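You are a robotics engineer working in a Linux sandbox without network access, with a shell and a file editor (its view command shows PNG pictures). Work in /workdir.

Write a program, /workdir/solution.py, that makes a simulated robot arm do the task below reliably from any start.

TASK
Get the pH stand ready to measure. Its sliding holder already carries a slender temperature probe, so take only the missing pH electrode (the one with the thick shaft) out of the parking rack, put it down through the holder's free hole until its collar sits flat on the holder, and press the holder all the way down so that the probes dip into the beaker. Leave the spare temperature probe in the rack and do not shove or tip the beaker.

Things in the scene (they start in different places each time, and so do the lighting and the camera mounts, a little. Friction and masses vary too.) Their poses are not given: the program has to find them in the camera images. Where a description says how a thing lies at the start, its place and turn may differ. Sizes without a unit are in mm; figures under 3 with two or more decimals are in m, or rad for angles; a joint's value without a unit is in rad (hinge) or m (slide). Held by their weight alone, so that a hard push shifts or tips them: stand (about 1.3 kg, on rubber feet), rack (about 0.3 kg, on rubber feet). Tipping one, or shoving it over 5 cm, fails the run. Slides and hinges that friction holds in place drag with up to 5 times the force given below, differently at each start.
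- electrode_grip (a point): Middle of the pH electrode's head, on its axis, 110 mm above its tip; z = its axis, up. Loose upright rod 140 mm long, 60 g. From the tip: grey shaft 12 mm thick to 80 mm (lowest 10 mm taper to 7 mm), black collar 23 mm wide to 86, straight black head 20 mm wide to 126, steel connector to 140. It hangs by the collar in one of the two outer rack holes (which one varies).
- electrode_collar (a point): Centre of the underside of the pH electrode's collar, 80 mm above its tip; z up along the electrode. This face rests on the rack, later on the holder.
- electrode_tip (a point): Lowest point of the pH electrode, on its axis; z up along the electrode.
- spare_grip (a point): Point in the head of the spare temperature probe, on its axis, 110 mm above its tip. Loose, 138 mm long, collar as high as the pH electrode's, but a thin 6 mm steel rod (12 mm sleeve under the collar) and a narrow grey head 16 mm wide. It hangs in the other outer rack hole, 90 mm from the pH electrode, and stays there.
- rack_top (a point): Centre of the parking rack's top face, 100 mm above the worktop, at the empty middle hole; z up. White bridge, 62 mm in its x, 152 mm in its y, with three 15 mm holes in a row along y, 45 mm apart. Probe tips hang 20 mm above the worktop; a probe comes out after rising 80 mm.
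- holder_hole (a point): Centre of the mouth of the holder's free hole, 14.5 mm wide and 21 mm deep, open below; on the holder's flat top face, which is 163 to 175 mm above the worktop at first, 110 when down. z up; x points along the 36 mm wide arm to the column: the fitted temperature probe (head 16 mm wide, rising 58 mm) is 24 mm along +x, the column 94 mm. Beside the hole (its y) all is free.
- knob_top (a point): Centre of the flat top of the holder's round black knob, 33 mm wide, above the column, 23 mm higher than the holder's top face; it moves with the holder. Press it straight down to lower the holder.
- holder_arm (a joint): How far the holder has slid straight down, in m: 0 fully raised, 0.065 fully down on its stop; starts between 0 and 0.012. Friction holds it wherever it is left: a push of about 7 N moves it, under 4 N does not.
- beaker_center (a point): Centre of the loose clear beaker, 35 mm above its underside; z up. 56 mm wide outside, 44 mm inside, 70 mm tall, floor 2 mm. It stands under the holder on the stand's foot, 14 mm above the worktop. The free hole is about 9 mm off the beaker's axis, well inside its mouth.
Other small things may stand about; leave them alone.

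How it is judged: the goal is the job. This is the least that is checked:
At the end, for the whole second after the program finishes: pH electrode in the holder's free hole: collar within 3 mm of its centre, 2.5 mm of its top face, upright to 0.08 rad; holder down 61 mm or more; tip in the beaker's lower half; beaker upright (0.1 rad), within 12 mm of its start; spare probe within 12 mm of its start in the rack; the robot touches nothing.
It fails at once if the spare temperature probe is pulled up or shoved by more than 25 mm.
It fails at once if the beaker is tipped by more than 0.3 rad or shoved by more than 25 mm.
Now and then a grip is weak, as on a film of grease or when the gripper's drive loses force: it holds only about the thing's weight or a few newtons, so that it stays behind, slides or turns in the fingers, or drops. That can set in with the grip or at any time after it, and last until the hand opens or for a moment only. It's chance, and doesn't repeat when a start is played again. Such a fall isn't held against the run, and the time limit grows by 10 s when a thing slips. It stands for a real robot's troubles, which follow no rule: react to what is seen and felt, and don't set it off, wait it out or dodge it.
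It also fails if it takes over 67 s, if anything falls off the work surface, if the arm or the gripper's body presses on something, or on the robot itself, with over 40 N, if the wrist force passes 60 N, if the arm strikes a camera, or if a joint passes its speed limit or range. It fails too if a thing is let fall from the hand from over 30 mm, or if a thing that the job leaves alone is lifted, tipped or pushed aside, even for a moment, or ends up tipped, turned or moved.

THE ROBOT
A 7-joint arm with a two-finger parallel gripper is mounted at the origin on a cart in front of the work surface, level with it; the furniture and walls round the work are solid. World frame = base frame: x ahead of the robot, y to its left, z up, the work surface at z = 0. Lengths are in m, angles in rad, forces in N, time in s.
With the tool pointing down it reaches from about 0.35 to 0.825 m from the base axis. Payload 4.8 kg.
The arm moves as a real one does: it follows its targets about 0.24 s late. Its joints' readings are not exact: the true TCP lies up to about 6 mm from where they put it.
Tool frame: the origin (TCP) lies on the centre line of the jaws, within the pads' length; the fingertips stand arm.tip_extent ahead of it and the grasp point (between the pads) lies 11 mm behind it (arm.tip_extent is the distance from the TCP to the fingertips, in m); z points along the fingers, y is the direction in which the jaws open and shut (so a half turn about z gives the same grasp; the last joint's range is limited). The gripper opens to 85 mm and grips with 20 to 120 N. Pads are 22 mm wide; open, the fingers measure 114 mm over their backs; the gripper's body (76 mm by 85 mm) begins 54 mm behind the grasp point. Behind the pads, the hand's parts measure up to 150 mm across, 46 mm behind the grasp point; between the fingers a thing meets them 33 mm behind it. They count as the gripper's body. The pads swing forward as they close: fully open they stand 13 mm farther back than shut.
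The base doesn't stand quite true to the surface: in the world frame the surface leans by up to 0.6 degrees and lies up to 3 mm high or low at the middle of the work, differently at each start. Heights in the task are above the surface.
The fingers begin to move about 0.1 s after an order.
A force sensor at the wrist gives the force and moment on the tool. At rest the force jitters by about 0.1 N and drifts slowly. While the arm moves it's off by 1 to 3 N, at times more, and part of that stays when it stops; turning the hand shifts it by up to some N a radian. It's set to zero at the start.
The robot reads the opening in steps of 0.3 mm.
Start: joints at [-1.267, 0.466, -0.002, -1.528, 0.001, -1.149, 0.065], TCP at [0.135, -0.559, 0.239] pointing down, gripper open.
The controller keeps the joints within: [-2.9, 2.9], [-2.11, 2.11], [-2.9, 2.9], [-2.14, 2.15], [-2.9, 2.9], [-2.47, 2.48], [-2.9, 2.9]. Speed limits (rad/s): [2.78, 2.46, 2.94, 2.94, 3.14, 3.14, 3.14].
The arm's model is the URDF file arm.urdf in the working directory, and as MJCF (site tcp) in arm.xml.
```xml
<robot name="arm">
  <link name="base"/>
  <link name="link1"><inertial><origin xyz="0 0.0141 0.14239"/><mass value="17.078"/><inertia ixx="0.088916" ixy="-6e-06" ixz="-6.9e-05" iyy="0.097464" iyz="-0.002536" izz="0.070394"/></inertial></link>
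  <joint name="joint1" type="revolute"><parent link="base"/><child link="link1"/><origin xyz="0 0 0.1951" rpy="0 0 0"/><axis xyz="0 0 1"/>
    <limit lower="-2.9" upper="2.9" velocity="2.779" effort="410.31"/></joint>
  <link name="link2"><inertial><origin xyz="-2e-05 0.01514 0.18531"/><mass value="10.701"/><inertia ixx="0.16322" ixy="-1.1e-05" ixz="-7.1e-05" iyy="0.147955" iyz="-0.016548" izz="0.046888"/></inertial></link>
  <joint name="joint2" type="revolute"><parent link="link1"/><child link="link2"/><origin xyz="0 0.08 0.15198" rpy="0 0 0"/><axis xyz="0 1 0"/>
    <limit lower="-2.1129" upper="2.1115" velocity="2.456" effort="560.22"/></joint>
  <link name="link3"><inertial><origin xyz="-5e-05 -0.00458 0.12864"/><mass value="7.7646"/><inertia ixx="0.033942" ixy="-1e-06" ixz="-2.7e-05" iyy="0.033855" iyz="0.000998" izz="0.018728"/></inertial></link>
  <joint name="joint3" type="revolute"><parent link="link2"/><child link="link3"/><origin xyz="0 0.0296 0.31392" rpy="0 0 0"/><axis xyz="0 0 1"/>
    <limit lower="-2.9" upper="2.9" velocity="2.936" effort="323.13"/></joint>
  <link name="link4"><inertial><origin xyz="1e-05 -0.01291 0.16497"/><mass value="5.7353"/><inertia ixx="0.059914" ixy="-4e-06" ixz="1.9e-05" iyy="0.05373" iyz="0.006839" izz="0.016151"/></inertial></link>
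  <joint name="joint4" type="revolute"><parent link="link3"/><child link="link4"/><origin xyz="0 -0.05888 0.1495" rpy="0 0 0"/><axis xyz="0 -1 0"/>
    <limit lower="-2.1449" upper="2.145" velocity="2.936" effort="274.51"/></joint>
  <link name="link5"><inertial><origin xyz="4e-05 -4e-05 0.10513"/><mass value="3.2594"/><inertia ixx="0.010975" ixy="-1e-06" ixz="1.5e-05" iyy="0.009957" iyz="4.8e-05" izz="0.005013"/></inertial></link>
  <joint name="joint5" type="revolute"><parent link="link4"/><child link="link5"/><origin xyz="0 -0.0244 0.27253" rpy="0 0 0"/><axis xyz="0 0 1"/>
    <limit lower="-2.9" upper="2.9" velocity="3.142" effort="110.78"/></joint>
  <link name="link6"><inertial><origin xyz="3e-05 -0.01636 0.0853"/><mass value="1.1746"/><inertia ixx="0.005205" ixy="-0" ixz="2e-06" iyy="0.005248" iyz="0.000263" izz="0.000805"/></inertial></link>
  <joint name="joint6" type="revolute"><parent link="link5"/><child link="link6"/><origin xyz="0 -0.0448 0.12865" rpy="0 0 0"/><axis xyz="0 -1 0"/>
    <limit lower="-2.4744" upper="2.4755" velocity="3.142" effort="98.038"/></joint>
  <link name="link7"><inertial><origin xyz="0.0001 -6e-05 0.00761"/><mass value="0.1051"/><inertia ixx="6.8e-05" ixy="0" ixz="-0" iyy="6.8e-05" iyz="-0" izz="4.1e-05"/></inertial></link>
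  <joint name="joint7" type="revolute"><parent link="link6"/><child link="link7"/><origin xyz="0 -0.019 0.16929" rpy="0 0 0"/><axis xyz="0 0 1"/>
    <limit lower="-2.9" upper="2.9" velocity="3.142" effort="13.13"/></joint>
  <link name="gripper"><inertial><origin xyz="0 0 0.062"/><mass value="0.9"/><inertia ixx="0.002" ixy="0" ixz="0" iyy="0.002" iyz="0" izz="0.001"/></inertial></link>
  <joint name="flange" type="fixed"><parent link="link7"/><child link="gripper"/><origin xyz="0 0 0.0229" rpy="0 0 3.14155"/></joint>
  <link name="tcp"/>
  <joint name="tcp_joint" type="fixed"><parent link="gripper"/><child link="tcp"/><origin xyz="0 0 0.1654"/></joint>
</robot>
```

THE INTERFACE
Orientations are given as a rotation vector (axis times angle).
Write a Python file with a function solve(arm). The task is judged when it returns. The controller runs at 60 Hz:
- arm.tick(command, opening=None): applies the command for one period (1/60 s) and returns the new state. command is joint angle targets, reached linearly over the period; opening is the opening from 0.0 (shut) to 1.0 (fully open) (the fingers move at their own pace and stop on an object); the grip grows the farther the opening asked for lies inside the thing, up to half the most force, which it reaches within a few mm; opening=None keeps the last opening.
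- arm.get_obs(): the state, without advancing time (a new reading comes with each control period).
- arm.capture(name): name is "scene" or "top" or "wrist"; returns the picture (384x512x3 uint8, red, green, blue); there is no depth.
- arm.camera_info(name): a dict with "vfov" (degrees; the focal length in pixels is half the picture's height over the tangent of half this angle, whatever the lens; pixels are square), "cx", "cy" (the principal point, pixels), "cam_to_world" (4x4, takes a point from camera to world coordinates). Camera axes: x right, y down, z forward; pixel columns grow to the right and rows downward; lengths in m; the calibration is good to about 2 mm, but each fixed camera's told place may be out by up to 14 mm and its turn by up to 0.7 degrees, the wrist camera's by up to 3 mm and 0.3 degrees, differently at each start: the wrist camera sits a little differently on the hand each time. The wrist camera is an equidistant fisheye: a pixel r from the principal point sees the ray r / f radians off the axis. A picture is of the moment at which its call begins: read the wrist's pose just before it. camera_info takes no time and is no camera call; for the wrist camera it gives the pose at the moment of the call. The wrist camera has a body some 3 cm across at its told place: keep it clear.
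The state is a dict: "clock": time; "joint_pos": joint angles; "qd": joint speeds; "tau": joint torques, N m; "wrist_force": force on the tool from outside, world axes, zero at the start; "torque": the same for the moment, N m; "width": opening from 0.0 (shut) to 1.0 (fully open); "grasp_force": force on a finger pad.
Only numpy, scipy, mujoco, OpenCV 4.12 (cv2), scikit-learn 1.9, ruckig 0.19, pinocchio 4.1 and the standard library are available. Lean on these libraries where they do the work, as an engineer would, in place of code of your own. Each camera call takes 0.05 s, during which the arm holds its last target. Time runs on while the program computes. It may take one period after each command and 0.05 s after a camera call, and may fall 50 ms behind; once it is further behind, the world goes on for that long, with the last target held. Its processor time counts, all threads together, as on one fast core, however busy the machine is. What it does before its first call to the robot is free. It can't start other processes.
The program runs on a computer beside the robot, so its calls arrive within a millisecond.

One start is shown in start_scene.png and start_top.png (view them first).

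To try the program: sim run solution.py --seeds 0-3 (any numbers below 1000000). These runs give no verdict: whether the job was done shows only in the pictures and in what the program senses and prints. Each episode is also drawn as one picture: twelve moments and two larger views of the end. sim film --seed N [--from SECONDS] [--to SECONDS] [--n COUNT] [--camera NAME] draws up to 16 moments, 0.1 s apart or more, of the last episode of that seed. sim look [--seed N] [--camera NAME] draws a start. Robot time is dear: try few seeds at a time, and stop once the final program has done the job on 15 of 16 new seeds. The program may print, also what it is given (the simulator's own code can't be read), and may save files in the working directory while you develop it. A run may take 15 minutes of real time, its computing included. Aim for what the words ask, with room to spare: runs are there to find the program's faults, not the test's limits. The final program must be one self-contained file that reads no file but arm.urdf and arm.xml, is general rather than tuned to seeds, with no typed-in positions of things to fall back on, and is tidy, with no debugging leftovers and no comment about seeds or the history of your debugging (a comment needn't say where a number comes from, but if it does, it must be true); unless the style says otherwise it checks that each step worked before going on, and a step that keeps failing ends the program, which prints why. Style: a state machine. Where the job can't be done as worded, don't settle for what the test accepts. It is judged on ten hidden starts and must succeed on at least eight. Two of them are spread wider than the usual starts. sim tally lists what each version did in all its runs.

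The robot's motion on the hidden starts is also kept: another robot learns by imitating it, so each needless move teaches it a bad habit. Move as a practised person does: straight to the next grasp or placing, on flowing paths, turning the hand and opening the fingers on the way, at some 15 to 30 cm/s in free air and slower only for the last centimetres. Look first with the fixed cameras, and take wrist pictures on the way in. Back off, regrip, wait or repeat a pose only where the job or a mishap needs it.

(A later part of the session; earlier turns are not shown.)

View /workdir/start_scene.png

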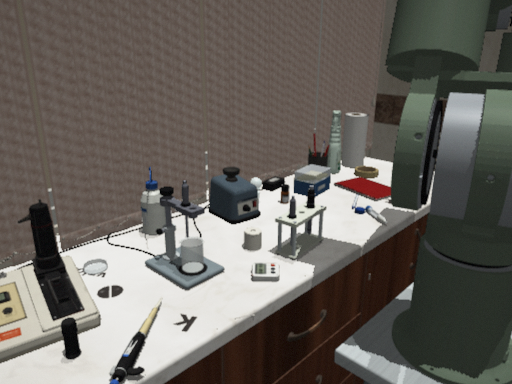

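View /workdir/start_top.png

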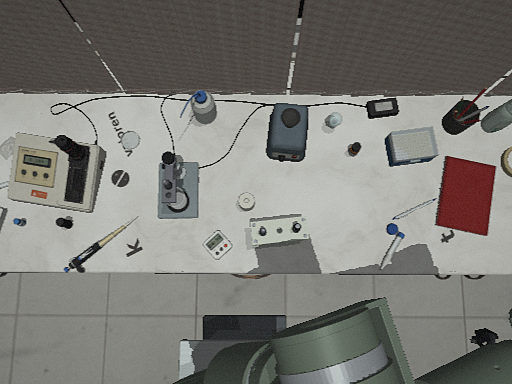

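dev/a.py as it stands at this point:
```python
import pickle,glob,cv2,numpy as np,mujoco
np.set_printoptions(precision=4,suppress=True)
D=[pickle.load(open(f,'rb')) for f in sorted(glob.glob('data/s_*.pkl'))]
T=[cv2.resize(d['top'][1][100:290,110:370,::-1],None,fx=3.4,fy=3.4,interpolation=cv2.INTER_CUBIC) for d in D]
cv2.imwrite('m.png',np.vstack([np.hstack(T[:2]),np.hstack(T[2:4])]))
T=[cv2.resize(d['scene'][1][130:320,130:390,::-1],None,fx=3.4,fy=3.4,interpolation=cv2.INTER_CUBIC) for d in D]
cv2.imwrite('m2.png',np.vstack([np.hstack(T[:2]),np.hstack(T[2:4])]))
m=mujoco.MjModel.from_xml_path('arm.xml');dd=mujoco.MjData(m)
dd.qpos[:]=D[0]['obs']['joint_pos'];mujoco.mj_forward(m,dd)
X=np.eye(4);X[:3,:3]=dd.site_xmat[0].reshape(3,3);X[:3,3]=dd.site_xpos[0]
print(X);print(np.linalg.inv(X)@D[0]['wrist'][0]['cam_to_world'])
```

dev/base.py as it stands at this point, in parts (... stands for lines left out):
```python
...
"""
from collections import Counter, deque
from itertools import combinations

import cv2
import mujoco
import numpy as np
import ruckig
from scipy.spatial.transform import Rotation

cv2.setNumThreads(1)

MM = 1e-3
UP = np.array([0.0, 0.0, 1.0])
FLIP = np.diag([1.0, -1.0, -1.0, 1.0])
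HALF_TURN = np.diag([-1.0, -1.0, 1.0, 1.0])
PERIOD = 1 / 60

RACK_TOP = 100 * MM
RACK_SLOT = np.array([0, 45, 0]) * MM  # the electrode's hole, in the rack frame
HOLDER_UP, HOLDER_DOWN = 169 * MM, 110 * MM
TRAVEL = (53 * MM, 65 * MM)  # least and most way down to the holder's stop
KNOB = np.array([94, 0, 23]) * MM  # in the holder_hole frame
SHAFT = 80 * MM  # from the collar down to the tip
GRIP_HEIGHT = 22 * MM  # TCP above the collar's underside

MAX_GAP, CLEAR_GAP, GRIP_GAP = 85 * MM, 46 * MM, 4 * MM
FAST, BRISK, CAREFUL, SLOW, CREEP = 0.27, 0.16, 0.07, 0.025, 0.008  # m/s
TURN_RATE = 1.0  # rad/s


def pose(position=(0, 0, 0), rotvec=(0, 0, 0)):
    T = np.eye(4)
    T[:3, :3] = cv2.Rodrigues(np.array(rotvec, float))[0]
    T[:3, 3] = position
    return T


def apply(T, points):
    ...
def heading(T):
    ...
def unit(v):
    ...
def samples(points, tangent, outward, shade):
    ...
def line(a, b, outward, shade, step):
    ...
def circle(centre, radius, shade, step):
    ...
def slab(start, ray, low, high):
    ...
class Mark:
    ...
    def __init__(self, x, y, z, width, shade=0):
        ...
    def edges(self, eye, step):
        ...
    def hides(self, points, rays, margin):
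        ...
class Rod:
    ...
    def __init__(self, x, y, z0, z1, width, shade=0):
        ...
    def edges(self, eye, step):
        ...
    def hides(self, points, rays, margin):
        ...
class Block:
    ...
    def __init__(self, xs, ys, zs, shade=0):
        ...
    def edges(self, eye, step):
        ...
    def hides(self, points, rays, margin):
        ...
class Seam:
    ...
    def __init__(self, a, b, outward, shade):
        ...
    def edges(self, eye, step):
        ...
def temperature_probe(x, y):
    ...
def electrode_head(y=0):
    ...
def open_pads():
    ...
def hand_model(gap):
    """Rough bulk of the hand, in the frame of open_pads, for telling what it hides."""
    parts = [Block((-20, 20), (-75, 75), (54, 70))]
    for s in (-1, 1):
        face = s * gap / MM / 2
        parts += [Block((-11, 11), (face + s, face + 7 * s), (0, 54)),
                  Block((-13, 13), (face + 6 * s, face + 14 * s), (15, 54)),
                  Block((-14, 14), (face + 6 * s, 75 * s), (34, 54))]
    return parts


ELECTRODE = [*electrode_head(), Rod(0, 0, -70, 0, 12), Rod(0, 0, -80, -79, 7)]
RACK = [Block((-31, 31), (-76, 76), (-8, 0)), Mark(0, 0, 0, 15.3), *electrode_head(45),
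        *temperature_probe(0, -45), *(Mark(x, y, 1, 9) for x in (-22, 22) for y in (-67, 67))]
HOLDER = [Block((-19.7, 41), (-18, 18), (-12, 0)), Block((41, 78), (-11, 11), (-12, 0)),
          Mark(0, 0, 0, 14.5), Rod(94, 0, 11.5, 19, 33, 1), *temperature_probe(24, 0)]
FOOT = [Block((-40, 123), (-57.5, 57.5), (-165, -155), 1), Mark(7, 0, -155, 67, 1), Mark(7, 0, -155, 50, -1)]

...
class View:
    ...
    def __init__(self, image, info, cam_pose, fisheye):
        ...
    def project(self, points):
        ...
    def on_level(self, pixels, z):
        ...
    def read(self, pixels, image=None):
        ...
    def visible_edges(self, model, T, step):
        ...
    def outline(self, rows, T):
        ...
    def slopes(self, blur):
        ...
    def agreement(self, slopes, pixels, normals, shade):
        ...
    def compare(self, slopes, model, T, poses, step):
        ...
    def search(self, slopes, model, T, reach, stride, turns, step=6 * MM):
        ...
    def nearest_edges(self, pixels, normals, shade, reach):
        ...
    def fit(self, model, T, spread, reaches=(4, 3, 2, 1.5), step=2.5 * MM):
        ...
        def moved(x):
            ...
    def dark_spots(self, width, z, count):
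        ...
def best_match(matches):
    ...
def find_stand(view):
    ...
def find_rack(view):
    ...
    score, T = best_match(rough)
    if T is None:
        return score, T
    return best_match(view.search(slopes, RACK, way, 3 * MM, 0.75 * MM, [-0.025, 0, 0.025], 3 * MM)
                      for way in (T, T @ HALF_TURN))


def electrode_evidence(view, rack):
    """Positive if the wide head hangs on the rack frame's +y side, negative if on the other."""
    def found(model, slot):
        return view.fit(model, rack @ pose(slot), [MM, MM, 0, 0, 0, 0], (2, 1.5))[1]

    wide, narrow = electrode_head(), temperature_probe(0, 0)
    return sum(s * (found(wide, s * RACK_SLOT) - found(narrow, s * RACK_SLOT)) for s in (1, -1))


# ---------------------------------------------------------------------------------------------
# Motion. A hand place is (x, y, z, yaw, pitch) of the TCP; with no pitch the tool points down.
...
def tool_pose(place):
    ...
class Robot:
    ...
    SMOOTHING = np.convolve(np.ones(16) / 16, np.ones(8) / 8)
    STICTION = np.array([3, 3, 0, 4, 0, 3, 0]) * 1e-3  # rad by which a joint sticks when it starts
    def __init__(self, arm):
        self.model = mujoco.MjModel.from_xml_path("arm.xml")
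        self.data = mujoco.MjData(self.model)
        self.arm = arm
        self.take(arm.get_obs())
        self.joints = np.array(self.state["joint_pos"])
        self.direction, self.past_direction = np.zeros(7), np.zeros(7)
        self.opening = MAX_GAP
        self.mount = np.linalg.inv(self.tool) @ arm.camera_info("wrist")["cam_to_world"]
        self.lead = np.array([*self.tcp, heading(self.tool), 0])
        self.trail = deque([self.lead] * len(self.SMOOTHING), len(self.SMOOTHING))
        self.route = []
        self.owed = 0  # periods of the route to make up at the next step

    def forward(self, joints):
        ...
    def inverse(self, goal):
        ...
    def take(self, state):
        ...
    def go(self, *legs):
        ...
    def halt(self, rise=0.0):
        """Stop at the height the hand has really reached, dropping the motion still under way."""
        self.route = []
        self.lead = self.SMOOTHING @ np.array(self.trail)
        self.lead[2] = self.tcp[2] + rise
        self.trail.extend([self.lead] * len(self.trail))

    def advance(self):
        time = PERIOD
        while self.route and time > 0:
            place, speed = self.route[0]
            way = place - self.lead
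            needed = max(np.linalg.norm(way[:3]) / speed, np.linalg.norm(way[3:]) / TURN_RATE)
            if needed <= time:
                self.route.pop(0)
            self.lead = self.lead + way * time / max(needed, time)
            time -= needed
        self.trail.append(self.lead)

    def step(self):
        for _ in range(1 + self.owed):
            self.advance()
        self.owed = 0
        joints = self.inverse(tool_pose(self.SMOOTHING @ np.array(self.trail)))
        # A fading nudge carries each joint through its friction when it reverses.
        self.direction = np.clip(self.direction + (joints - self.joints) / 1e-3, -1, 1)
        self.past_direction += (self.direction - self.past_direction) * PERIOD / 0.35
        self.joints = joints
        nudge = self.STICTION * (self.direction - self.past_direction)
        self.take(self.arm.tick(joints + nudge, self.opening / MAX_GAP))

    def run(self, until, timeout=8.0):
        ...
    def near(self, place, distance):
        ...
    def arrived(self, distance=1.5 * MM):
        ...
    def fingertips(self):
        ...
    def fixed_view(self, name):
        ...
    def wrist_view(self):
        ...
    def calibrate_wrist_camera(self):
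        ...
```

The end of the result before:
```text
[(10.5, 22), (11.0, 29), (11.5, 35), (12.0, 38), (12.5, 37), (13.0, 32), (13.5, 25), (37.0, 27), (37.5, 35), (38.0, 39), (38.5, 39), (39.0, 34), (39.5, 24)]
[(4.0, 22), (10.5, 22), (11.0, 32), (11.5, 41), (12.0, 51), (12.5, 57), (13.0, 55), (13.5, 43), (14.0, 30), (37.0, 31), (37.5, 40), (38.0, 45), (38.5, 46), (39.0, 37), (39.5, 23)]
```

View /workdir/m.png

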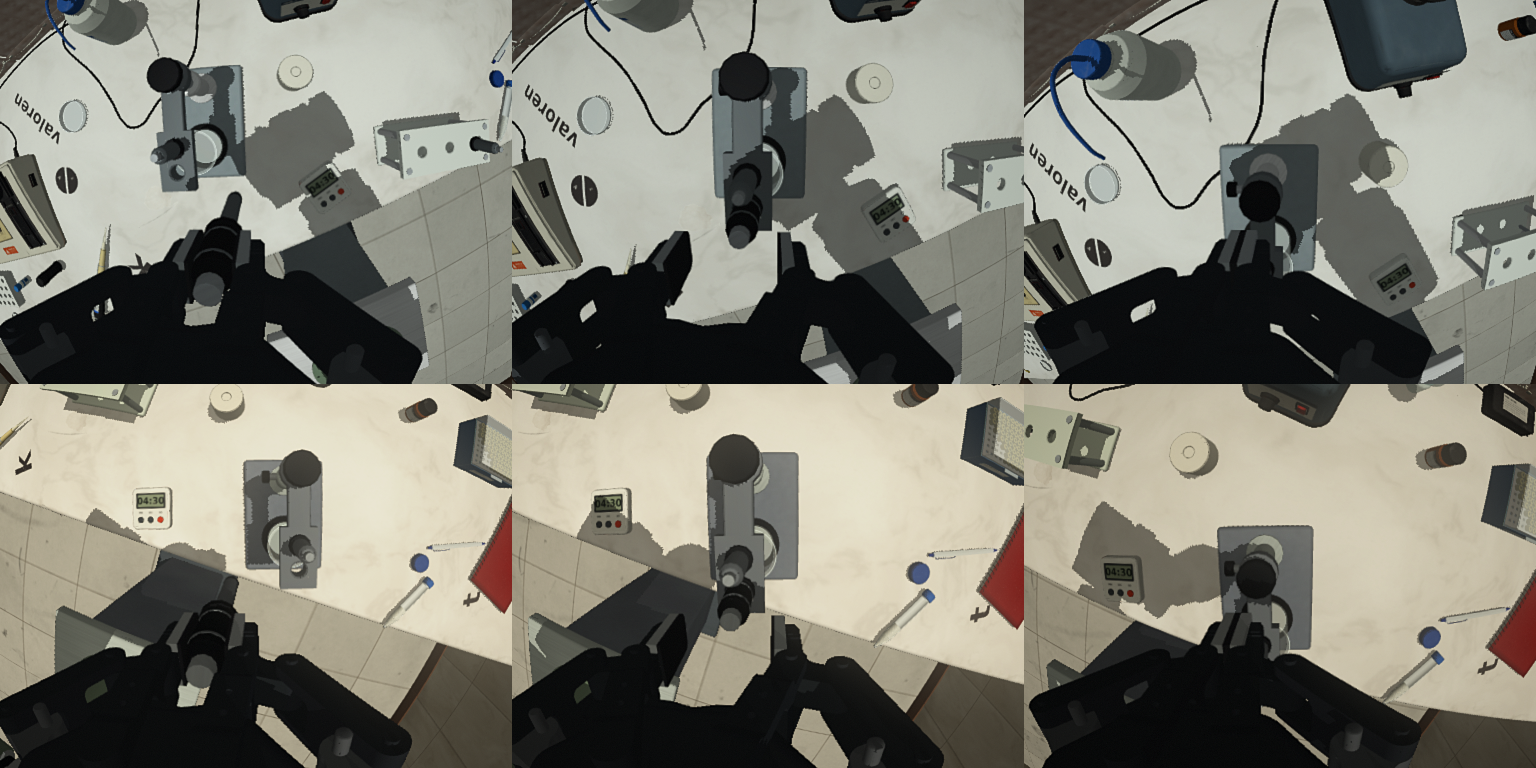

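```bash
cd /workdir; python - <<'E'
s=open('dev/base.py').read()
s=s.replace("import ruckig\n","")
s=s.replace("parts = [Block((-20, 20), (-75, 75), (54, 70))]","parts = [Block((-15, 15), (-75, 75), (64, 80))]")
s=s.replace("ELECTRODE = [*electrode_head(), Rod(0, 0, -70, 0, 12), Rod(0, 0, -80, -79, 7)]","""HEAD = electrode_head()
RINGS = [Mark(0, 0, z + 1.2 * side, 20.3, side) for z in (12.2, 38.2) for side in (-1, 1)]
ELECTRODE = [*HEAD, *RINGS, Rod(0, 0, -70, 0, 12)]""")
s=s.replace("wide, narrow = electrode_head(), ","wide, narrow = HEAD, ")
s=s.replace('''    def advance(self):''','''    def give_way(self, load):
        """Shift the whole route a little, away from a sideways load."""
        excess = np.sign(load[:2]) * np.clip(np.abs(load[:2]) - 1.5, 0, 10)
        shift = np.r_[0.25 * MM * excess * PERIOD, 0, 0, 0]
        self.lead = self.lead + shift
        self.trail.extend([place + shift for place in self.trail])
        self.route = [(place + shift, speed) for place, speed in self.route]

    def advance(self):''')
s=s.replace('''def electrode_evidence''','''def track(view, model, T, reach):
    """Find an upright thing within reach of T in a wrist view. Returns (pose, share found)."""
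    turns = [-0.06, 0, 0.06] if reach > 15 * MM else [0]
    _, T = view.search(view.slopes(1.2), model, T, reach, 2 * MM, turns)
    return view.fit(model, T, [10 * MM] * 3 + [0, 0, 0.1])


def electrode_evidence''')
s=s.replace("TURN_RATE = 1.0  # rad/s\n","TURN_RATE = 1.0  # rad/s\nFOUND = 0.5  # least share of a model's edges that counts as seeing it\nMOST_PUSH = 46.0  # N\nMOST_TRIES = 4\n")
open('dev/base.py','w').write(s)
E
cat > dev/job.py <<'E'
# ---------------------------------------------------------------------------------------------
# The job
# ---------------------------------------------------------------------------------------------

class GiveUp(Exception):
    pass


class Job:
    """The state machine. Each state is a method that returns the next one, or None when done."""

    # Ways in which the electrode can have slid and turned between the pads, in the tool frame.
    SLIPS = [FLIP @ pose(11 * MM * UP, [0, turn, 0]) @ pose(-(11 * MM + GRIP_HEIGHT + slide) * UP)
             for slide in np.arange(-6, 44, 1.5) * MM for turn in np.radians(np.arange(-15, 16, 1.5))]

    def __init__(self, arm):
        self.robot = Robot(arm)
        self.tries = Counter()
        self.rack = self.holder = None  # world poses; the electrode hangs on the rack's +y side
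        self.collar = None  # where the collar rests in the rack
        self.held = None  # the electrode's collar frame, in the tool frame
        self.grip_gap = None
        self.yaw = 0.0

    def run(self):
        state = self.survey
        try:
            while state:
                state = state()
            print("Done: the electrode is seated and the holder is down on its stop.")
        except GiveUp as reason:
            self.robot.halt()
            self.robot.run(lambda: False, 0.3)
            print(f"Stopped: {reason}.")

    def retry(self, trouble, state):
        self.tries[trouble] += 1
        if self.tries[trouble] >= MOST_TRIES:
            raise GiveUp(f"{trouble} ({MOST_TRIES} times)")
        print(f"{self.robot.state['clock']:.1f} s: {trouble}; next: {state.__name__}")
        return state

    # Places and readings

    def over(self, point, height):
        return np.r_[point + height * UP, self.yaw, 0]

    def tip_over(self, point, height):
        """The hand place that holds the electrode upright with its tip this high over a point."""
        place = self.over(point, height)
        lean = np.arcsin(self.held[0, 2])
        place[4] = -lean if abs(lean) > 0.015 else 0
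        place[:3] -= tool_pose(place)[:3, :3] @ apply(self.held, -SHAFT * UP)
        return place

    def tip(self):
        return apply(self.robot.tool @ self.held, -SHAFT * UP)

    def slide(self):
        """How far the electrode has slid down between the pads."""
        return self.held[2, 3] - GRIP_HEIGHT

    def jaws_moved(self):
        return self.robot.gap < self.grip_gap - 3 * MM

    def grip_is_weak(self):
        return self.robot.state["grasp_force"] < 15

    def look_at_held(self):
        """Measure how the electrode sits in the hand. Returns the view, with it as a screen."""
        view, tool = self.robot.wrist_view(), self.robot.tool
        spread = [0.5 * MM, 0.5 * MM, 2 * MM, 0.005, 0.02, 0]
        seen, share = view.fit(ELECTRODE, tool @ self.held, spread)
        _, slipped = view.compare(view.slopes(1.0), ELECTRODE, seen, tool @ np.array(self.SLIPS), 4 * MM)
        slipped, slipped_share = view.fit(ELECTRODE, slipped, spread)
        if slipped_share > share + 0.08:
            seen, share = slipped, slipped_share
        if share > FOUND:
            self.held = np.linalg.inv(tool) @ seen
        view.screens.append((ELECTRODE, tool @ self.held))
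        return view

    def look_at_holder(self, view, reach):
        holder, share = track(view, HOLDER, self.holder, reach)
        if share > FOUND:
            self.holder, self.yaw = holder, heading(holder)
        return share > FOUND

    def look_at_rack(self, reach):
        """Find the rack and, by its wider head, the electrode in it."""
        view = self.robot.wrist_view()
        rack, _ = track(view, RACK, self.rack, reach)
        evidence = electrode_evidence(view, rack)
        rack, share = view.fit(RACK, rack if evidence > 0 else rack @ HALF_TURN, [5 * MM] * 3 + [0, 0, 0.05])
        head, head_share = view.fit(HEAD, rack @ pose(RACK_SLOT), [MM, MM, 0, 0, 0, 0])
        if share < FOUND or head_share < 0.4 or abs(evidence) < 0.2:
            return False
        self.rack, self.collar = rack, head[:3, 3]
        return True

    def electrode_is_seated(self, view):
        view.screens.append((HEAD, self.holder))
        if not self.look_at_holder(view, 6 * MM):
            return False
        view.screens[-1] = (temperature_probe(24, 0), self.holder)
        head, share = view.fit(HEAD, self.holder, [MM, MM, 3 * MM, 0, 0, 0])
        return share > 0.4 and np.linalg.norm(head[:3, 3] - self.holder[:3, 3]) < 4 * MM

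    # States

    def survey(self):
        """Find the stand and the rack from above, and true up the wrist camera."""
        view = self.robot.fixed_view("top")
        stand_score, self.holder = find_stand(view)
        rack_score, self.rack = find_rack(view)
        if stand_score < 0.45 or rack_score < 0.3:
            return self.retry("the stand or the rack is not in the top view", self.survey)
        if not self.robot.calibrate_wrist_camera():
            print("The pads are hard to see; using the wrist camera's told mount.")
        self.yaw, self.collar = heading(self.holder), apply(self.rack, RACK_SLOT)
        return self.reach

    def reach(self):
        """Head for the electrode, arching over the stand if that is in the way."""
        robot, above = self.robot, self.over(self.collar, 120 * MM)
        probe = apply(self.holder, np.array([24, 0, 58]) * MM)
        way = above - robot.lead
        along = (probe[:2] - robot.lead[:2]) @ way[:2] / (way[:2] @ way[:2] + 1e-9)
        arch = robot.lead + np.clip(along, 0, 1) * way
        arch[2] = probe[2] + 55 * MM
        in_the_way = 0 < along < 1 and np.linalg.norm(arch[:2] - probe[:2]) < 120 * MM
        robot.go(*[(arch, FAST)] * int(in_the_way), (above, FAST))
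        robot.run(lambda: not robot.route)
        expected = self.rack[:2, 3]
        if not self.look_at_rack(42 * MM):
            robot.run(lambda: robot.arrived(10 * MM))
            return self.retry("the electrode is not seen in the rack", self.reach)
        self.holder[:2, 3] += self.rack[:2, 3] - expected  # the top camera errs alike for both
        return self.descend

    def descend(self):
        """Take a closer look on the way down and bring the pads round the electrode's head."""
        robot = self.robot
        robot.opening = CLEAR_GAP
        robot.go((self.over(self.collar, 105 * MM), BRISK), (self.over(self.collar, 80 * MM), CAREFUL))
        robot.run(lambda: not robot.route)
        expected = self.collar
        if not self.look_at_rack(10 * MM) or np.linalg.norm(self.collar - expected) > 15 * MM:
            return self.retry("the close look does not confirm the electrode", self.descend)
        robot.go((self.over(self.collar, 65 * MM), CAREFUL), (self.over(self.collar, GRIP_HEIGHT), CAREFUL))
        rest = robot.force
        robot.run(lambda: robot.arrived(3 * MM) or np.linalg.norm(robot.force - rest) > 8)
        if not robot.arrived(3 * MM):
            robot.halt(3 * MM)
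            return self.retry("the fingers met something on the way down", self.descend)
        return self.grip

    def grip(self):
        robot = self.robot
        robot.opening = GRIP_GAP
        robot.go((self.over(self.collar, GRIP_HEIGHT + 4 * MM), SLOW / 2))  # takes effect once shut
        robot.run(lambda: not self.grip_is_weak(), 0.7)
        if self.grip_is_weak() or not 16.5 * MM < robot.gap < 21 * MM:
            return self.retry("the grip on the head is not firm", self.regrip)
        self.grip_gap = robot.gap
        self.held = pose((robot.tcp[2] - self.collar[2]) * UP) @ FLIP
        return self.lift

    def regrip(self):
        """Open the fingers round the electrode as it hangs in the rack and take it afresh."""
        robot = self.robot
        robot.opening = CLEAR_GAP
        robot.run(lambda: robot.gap > 35 * MM, 1.5)
        robot.go((self.over(self.collar, GRIP_HEIGHT), CAREFUL))
        rest = robot.force
        robot.run(lambda: robot.arrived() or np.linalg.norm(robot.force - rest) > 8, 3.0)
        if not robot.arrived(3 * MM):
            robot.halt(3 * MM)
            return self.retry("the fingers met something on the way down", self.descend)
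        return self.grip

    def lift(self):
        """Draw the electrode straight up, checking that it comes along."""
        robot = self.robot
        robot.go(*robot.route, (self.over(self.collar, GRIP_HEIGHT + 14 * MM), 2 * SLOW),
                 (self.over(self.collar, GRIP_HEIGHT + SHAFT + 40 * MM), BRISK))
        robot.run(lambda: robot.tcp[2] > self.collar[2] + GRIP_HEIGHT + 25 * MM or self.grip_is_weak())
        self.look_at_held()
        if self.slide() > 4 * MM or self.jaws_moved() or self.grip_is_weak():
            return self.retry("the electrode slips in the fingers", self.set_back)
        return self.carry

    def set_back(self):
        """Lower the electrode, still in its rack hole, until the collar rests on the rack."""
        robot = self.robot
        robot.halt(0.4 * (robot.target[2] - robot.tcp[2]))
        robot.run(lambda: False, 0.3)
        if robot.gap > GRIP_GAP + 3 * MM:
            self.look_at_held()
            down = self.held[2, 3]
            robot.go((self.over(self.collar, down + 3 * MM), CAREFUL))
            rest = robot.force
            robot.run(lambda: robot.arrived() or robot.force[2] - rest[2] > 5, 3.0)
            robot.halt()
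        return self.regrip

    def carry(self):
        """Swing over to the holder, coming in beside the free hole, where it is in plain view."""
        robot = self.robot
        side = np.sign(apply(np.linalg.inv(self.holder), self.collar)[1])
        beside = apply(self.holder, np.array([-15, 60 * side, 0]) * MM)
        robot.go(*robot.route, (self.over(self.collar, GRIP_HEIGHT + SHAFT + 85 * MM), FAST),
                 (self.tip_over(beside, 35 * MM), FAST), (self.tip_over(self.holder[:3, 3], 25 * MM), BRISK))
        robot.run(lambda: not robot.route or self.jaws_moved())
        if self.jaws_moved():
            return self.retry("the electrode slipped on the way", self.check_hand)
        self.look_at_holder(self.look_at_held(), 24 * MM)
        return self.aim

    def check_hand(self):
        raise GiveUp("slipped")

    def aim(self):
        """Bring the tip over the hole and see both in one picture."""
        robot, hole = self.robot, self.holder[:3, 3]
        robot.go((self.tip_over(hole, 20 * MM), CAREFUL), (self.tip_over(hole, 8 * MM), SLOW))
        robot.run(lambda: not robot.route or self.jaws_moved())
        if self.jaws_moved():
            return self.retry("the electrode slipped on the way", self.check_hand)
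        view = self.look_at_held()
        if not (self.look_at_holder(view, 6 * MM) or self.look_at_holder(view, 30 * MM)):
            return self.retry("the holder is not seen", self.aim)
        if np.linalg.norm(self.tip_over(self.holder[:3, 3], 8 * MM)[:3] - robot.lead[:3]) > 5 * MM:
            return self.retry("the tip is not over the hole", self.aim)
        return self.insert

    def insert(self):
        """Lower the electrode through the hole until its collar is felt to land."""
        robot, hole = self.robot, self.holder[:3, 3]
        robot.go((self.tip_over(hole, 4 * MM), SLOW), (self.tip_over(hole, -12 * MM), SLOW),
                 (self.tip_over(hole, 5 * MM - SHAFT), CAREFUL), (self.tip_over(hole, -8 * MM - SHAFT), SLOW / 2))
        rest = robot.force

        def landed():
            robot.give_way(robot.force - rest)
            return robot.force[2] - rest[2] > 4.5 or robot.arrived() or self.jaws_moved()

        robot.run(landed)
        if self.jaws_moved():
            return self.retry("the electrode slipped on the way", self.check_hand)
        if hole[2] - self.tip()[2] < SHAFT - 25 * MM:
            robot.halt(2 * MM)
            return self.retry("the electrode caught on the holder", self.aim)
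        robot.halt()
        return self.release

    def release(self):
        """Let go, rise clear of the probes and, on the way to the knob, check the seating."""
        robot, hole, knob = self.robot, self.holder[:3, 3], apply(self.holder, KNOB)
        robot.opening = CLEAR_GAP
        if not robot.run(lambda: robot.gap > 22 * MM, 1.5):
            return self.retry("the fingers do not open", self.release)
        robot.go((self.over(hole, 98 * MM), BRISK), (self.over(knob, 65 * MM), BRISK))
        robot.run(lambda: robot.tcp[2] > hole[2] + 70 * MM)
        if not self.electrode_is_seated(robot.wrist_view()):
            return self.retry("the electrode is not seen seated", self.inspect)
        return self.press

    def inspect(self):
        """Look at the holder from beside the hole, where the fitted probe hides nothing."""
        robot = self.robot
        side = (-1) ** self.tries.total()
        robot.go((self.over(apply(self.holder, np.array([-20, 40 * side, 0]) * MM), 105 * MM), BRISK))
        robot.run(lambda: robot.arrived(5 * MM))
        if not self.electrode_is_seated(robot.wrist_view()):
            return self.retry("the electrode is not seen seated", self.inspect)
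        return self.press

    def press(self):
        """Push the knob down with the shut fingertips until the force jumps at the stop."""
        robot = self.robot
        touch = apply(self.holder, KNOB) + robot.arm.tip_extent * UP
        travel = min(self.holder[2, 3] - self.rack[2, 3] - (HOLDER_DOWN - RACK_TOP), FULL_TRAVEL)
        robot.opening = 0.0
        robot.go((self.over(touch, 57 * MM), BRISK), (self.over(touch, 10 * MM), BRISK),
                 (self.over(touch, -4 * MM), SLOW), (self.over(touch, 8 * MM - travel), 2 * SLOW))
        robot.run(lambda: robot.tcp[2] < touch[2] + 20 * MM)
        rest = robot.force

        def push():
            robot.give_way(robot.force - rest)
            return np.linalg.norm(robot.force - rest)

        robot.run(lambda: push() > MOST_PUSH or not robot.route)
        drag = push()
        robot.go((self.over(touch, -10 * MM - travel), CREEP if drag < 22 else CREEP / 2))
        robot.run(lambda: push() > min(drag + 10, MOST_PUSH) or robot.arrived(0.5 * MM))
        stopped, short = push() > min(drag + 10, MOST_PUSH), robot.tcp[2] - (touch[2] - travel)
        print('press', drag, short, travel)
        robot.halt(MM)
        robot.go((self.over(robot.tcp, 40 * MM), BRISK))
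        robot.run(lambda: robot.arrived(4 * MM))
        if not stopped or short > 8 * MM:
            raise GiveUp("the holder is not on its stop")
        return None


def solve(arm):
    Job(arm).run()
E
python - <<'E'
s=open('dev/base.py').read()
s=s.replace("TRAVEL = (53 * MM, 65 * MM)  # least and most way down to the holder's stop","FULL_TRAVEL = 65 * MM")
s=s.replace("self.lead = self.SMOOTHING @ np.array(self.trail)","self.lead = self.target.copy()")
s=s.replace("        joints = self.inverse(tool_pose(self.SMOOTHING @ np.array(self.trail)))","        self.target = self.SMOOTHING @ np.array(self.trail)\n        joints = self.inverse(tool_pose(self.target))")
s=s.replace("        self.lead = np.array([*self.tcp, heading(self.tool), 0])\n","        self.lead = np.array([*self.tcp, heading(self.tool), 0])  # runs along the route's legs\n        self.target = self.lead  # the lead's smoothed trail, which the arm is sent\n")
open('dev/base.py','w').write(s)
s=open('dev/wrap.py').read()
s=s.replace("        return r\n","""        if name:
            T=np.linalg.inv(_R[0].tool)@r[0] if name=='ELECTRODE' else r[0]
            _L.setdefault(round(p.o['clock'],1),[]).append('%s %.2f %s'%(name[:4],r[1],np.round((apply(T,-SHAFT*UP) if name=='ELECTRODE' else T[:3,3])*1e3,1)))
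        return r
""").replace("_R=[]","_R=[];_L={}").replace("    finally:\n","    finally:\n        for k in _L:print(k,' | '.join(_L[k]))\n        p.capture('wrist');p.capture('scene')\n")
open('dev/wrap.py','w').write(s)
E
cat dev/base.py dev/job.py dev/wrap.py > dev/try.py; sim run dev/try.py --seeds 10-15
```

```text
seed 10: ran (16.86 s, 0.31 s of it while the program computed)
  peaks (forces smoothed over 0.04 s; joint_speed as a share of its limit): {'wrist_N': 26.33, 'joint_speed': 0.18}
  printed:
    press 10.67918520969275 0.0030952393423792635 0.054838589041140126
    Done: the electrode is seated and the holder is down on its stop.
    2.5 RACK 0.73 [ 578.6 -194.2   98.1] | HEAD 0.70 [ 596.7 -235.4   98.1] | HEAD 0.13 [ 560.3 -152.5   98.1] | RACK 0.73 [ 578.6 -194.1   98. ] | HEAD 0.72 [ 596.7 -235.4   98. ]
    3.0 RACK 0.56 [ 578.9 -194.9   95.8] | HEAD 0.68 [ 597.2 -236.2   95.8] | HEAD 0.00 [ 560.8 -153.7   95.8] | RACK 0.56 [ 578.9 -194.8   95.5] | HEAD 0.68 [ 597.2 -236.2   95.5]
    5.3 ELEC 0.65 [ -0.8  -0.5 101.4] | ELEC 0.66 [ -0.8  -0.5 101.4]
    7.4 ELEC 0.89 [ -1.2  -0.5 101.1] | ELEC 0.87 [ -1.1  -0.4 101. ] | HOLD 0.88 [572.2 168.1 160. ]
    8.2 ELEC 0.88 [ -1.1  -0.5 101.2] | ELEC 0.85 [ -0.9  -0.4 101.2] | HOLD 0.74 [572.7 167.2 160.4]
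    11.5 HOLD 0.71 [572.7 167.3 160.3] | HEAD 0.74 [573.5 168.  159.2]
    data/r_901e.pkl
seed 11: ran (17.07 s, 0.28 s of it while the program computed)
  peaks (forces smoothed over 0.04 s; joint_speed as a share of its limit): {'wrist_N': 29.53, 'joint_speed': 0.2}
  printed:
    press 9.79135447069183 0.0002406920618276409 0.05744915280927791
    Done: the electrode is seated and the holder is down on its stop.
    1.9 RACK 0.58 [ 512.  -290.    94.3] | HEAD 0.62 [ 480.  -321.2   94.3] | HEAD 0.32 [ 543.7 -258.9   94.3] | RACK 0.56 [ 513.8 -286.7   89.3] | HEAD 0.65 [ 481.4 -318.5   89.3]
    2.5 RACK 0.64 [ 512.5 -292.    93.7] | HEAD 0.67 [ 480.2 -323.    93.7] | HEAD 0.25 [ 545.  -259.4   93.7] | RACK 0.64 [ 512.6 -292.    93.8] | HEAD 0.67 [ 480.2 -323.    93.8]
    4.7 ELEC 0.67 [ -0.2  -0.2 101.5] | ELEC 0.67 [ -0.2  -0.2 101.4]
    7.2 ELEC 0.89 [ -0.3  -0.1 101.5] | ELEC 0.88 [ -0.2  -0.1 101.3] | HOLD 0.56 [530.3 197.9 159.4]
    8.0 ELEC 0.91 [ -0.4  -0.1 101.3] | ELEC 0.86 [ -0.4  -0.2 101.2] | HOLD 0.79 [530.4 196.5 159. ]
    11.3 HOLD 0.70 [530.6 196.9 161.2] | HEAD 0.69 [530.9 196.9 160.8]
    data/r_f329.pkl
seed 12: ran (18.07 s, 0.28 s of it while the program computed)
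  peaks (forces smoothed over 0.04 s; joint_speed as a share of its limit): {'wrist_N': 29.13, 'joint_speed': 0.23}
  printed:
    press 10.468971197181201 0.0025973057981581726 0.05448484229956552
    Done: the electrode is seated and the holder is down on its stop.
    3.6 RACK 0.54 [572.6 113.1  98.8] | HEAD 0.85 [582.2 157.3  98.8] | HEAD 0.35 [563.2  69.2  98.8] | RACK 0.62 [572.4 114.5  96.3] | HEAD 0.84 [582.1 158.7  96.3]
    4.1 RACK 0.68 [573.4 113.2  97.1] | HEAD 0.72 [582.9 157.5  97.1] | HEAD 0.32 [564.4  70.   97.1] | RACK 0.68 [573.4 113.2  97.2] | HEAD 0.72 [582.9 157.5  97.2]
    6.4 ELEC 0.70 [  0.3  -0.3 102.2] | ELEC 0.68 [  0.3  -0.3 102.2]
    8.6 ELEC 0.90 [  0.2  -0.2 102.3] | ELEC 0.89 [  0.2  -0.2 102.2] | HOLD 0.84 [ 473.7 -265.2  161.9]
    9.2 ELEC 0.90 [  0.3  -0.3 102.6] | ELEC 0.88 [  0.3  -0.2 102.4] | HOLD 0.83 [ 473.4 -264.7  161.9]
    12.6 HOLD 0.83 [ 473.6 -264.8  161.6] | HEAD 0.83 [ 473.2 -264.5  161.6]
    data/r_9ea4.pkl
seed 13: ran (18.53 s, 0.32 s of it while the program computed)
  peaks (forces smoothed over 0.04 s; joint_speed as a share of its limit): {'wrist_N': 27.89, 'joint_speed': 0.25}
  printed:
    press 9.954429398895288 -0.0018271422909157398 0.04997195930322994
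    Done: the electrode is seated and the holder is down on its stop.
    3.6 RACK 0.81 [484.6 148.3  97.9] | HEAD 0.75 [504.2 189.   97.9] | HEAD 0.27 [464.3 107.9  97.9] | RACK 0.80 [484.6 148.3  97.9] | HEAD 0.75 [504.2 189.   97.9]
    4.2 RACK 0.73 [485.7 147.7  98.4] | HEAD 0.63 [505.2 188.4  98.4] | HEAD 0.17 [466.  107.2  98.4] | RACK 0.72 [485.7 147.7  98.4] | HEAD 0.63 [505.2 188.4  98.4]
    6.4 ELEC 0.67 [ -0.7  -0.1 101.7] | ELEC 0.66 [ -0.7  -0.1 101.6]
    8.7 ELEC 0.82 [ -0.9  -0.2 101.7] | ELEC 0.82 [ -0.9  -0.2 101.5] | HOLD 0.78 [ 491.3 -265.9  158.6]
    9.4 ELEC 0.78 [ -0.8  -0.3 101.8] | ELEC 0.79 [ -0.7  -0.2 101.6] | HOLD 0.81 [ 490.9 -265.1  158.4]
    12.7 HOLD 0.78 [ 491.1 -264.9  158.3] | HEAD 0.76 [ 491.4 -264.9  157.6]
    data/r_a1f6.pkl
seed 14: ran (21.3 s, 0.28 s of it while the program computed)
  peaks (forces smoothed over 0.04 s; joint_speed as a share of its limit): {'wrist_N': 35.07, 'joint_speed': 0.25}
  printed:
    6.5 s: the electrode slips in the fingers; next: set_back
    press 10.662066200146578 0.0019485514054717878 0.0573005635710748
    Done: the electrode is seated and the holder is down on its stop.
    4.0 RACK 0.75 [580.  231.   95.3] | HEAD 0.71 [578.9 276.3  95.3] | HEAD 0.49 [580.6 186.2  95.3] | RACK 0.76 [580.  231.1  95.3] | HEAD 0.71 [578.8 276.3  95.3]
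    4.5 RACK 0.80 [581.  230.6  95.6] | HEAD 0.73 [579.8 275.8  95.6] | HEAD 0.28 [581.4 184.9  95.6] | RACK 0.79 [581.  230.6  95.6] | HEAD 0.73 [579.8 275.8  95.6]
    6.5 ELEC 0.59 [  2.6  -0.3 103.7] | ELEC 0.58 [  3.   -0.3 103.3]
    6.9 ELEC 0.62 [  4.2  -0.5 106.2] | ELEC 0.60 [  4.3  -0.3 106.4]
    9.2 ELEC 0.61 [  1.8  -0.6 104.2] | ELEC 0.56 [  2.4  -0.6 104.4]
    11.5 ELEC 0.83 [  2.   -0.7 103.7] | ELEC 0.77 [  2.1  -0.6 103.9] | HOLD 0.78 [ 412.  -132.9  163.3]
    12.2 ELEC 0.83 [  2.2  -0.6 103.4] | ELEC 0.75 [  2.2  -0.6 104.1] | HOLD 0.77 [ 411.6 -132.4  164.1]
    15.8 HOLD 0.78 [ 411.8 -132.4  162.9] | HEAD 0.80 [ 411.6 -133.   163. ]
    data/r_8bf5.pkl
seed 15: ran (16.62 s, 0.28 s of it while the program computed)
  peaks (forces smoothed over 0.04 s; joint_speed as a share of its limit): {'wrist_N': 32.27, 'joint_speed': 0.23}
  printed:
    press 11.506617495435826 0.0065215632123392375 0.059221294480107475
    Done: the electrode is seated and the holder is down on its stop.
    2.0 RACK 0.49 [ 516.7 -301.5   94.5] | HEAD 0.54 [ 522.6 -345.8   94.5] | HEAD 0.28 [ 511.5 -256.7   94.5] | RACK 0.51 [ 516.6 -301.1   93.6] | HEAD 0.54 [ 522.9 -345.2   93.6]
    2.6 RACK 0.67 [ 516.2 -302.5   90.1] | HEAD 0.63 [ 521.5 -347.2   90.1] | HEAD 0.30 [ 510.7 -258.1   90.1] | RACK 0.67 [ 516.1 -302.4   90. ] | HEAD 0.63 [ 521.6 -347.4   90. ]
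    4.9 ELEC 0.68 [ -0.5  -0.4 101.1] | ELEC 0.69 [ -0.5  -0.4 100.7]
    7.5 ELEC 0.88 [ -1.   -0.5 100.9] | ELEC 0.82 [ -0.9  -0.4 100.4] | HOLD 0.55 [434.2 177.7 157.9]
    8.3 ELEC 0.89 [ -1.1  -0.5 100.9] | ELEC 0.83 [ -0.9  -0.4 100.4] | HOLD 0.75 [434.7 174.5 157.5]
    11.7 HOLD 0.70 [435.1 174.7 159.3] | HEAD 0.74 [435.4 174.6 157.6]
    data/r_2bc0.pkl
seed 10 drawn, picture: /workdir/pics/film_14_10.png
seed 11 drawn, picture: /workdir/pics/film_14_11.png
seed 12 drawn, picture: /workdir/pics/film_14_12.png
seed 13 drawn, picture: /workdir/pics/film_14_13.png
seed 14 drawn, picture: /workdir/pics/film_14_14.png
seed 15 drawn, picture: /workdir/pics/film_14_15.png
6 run
```

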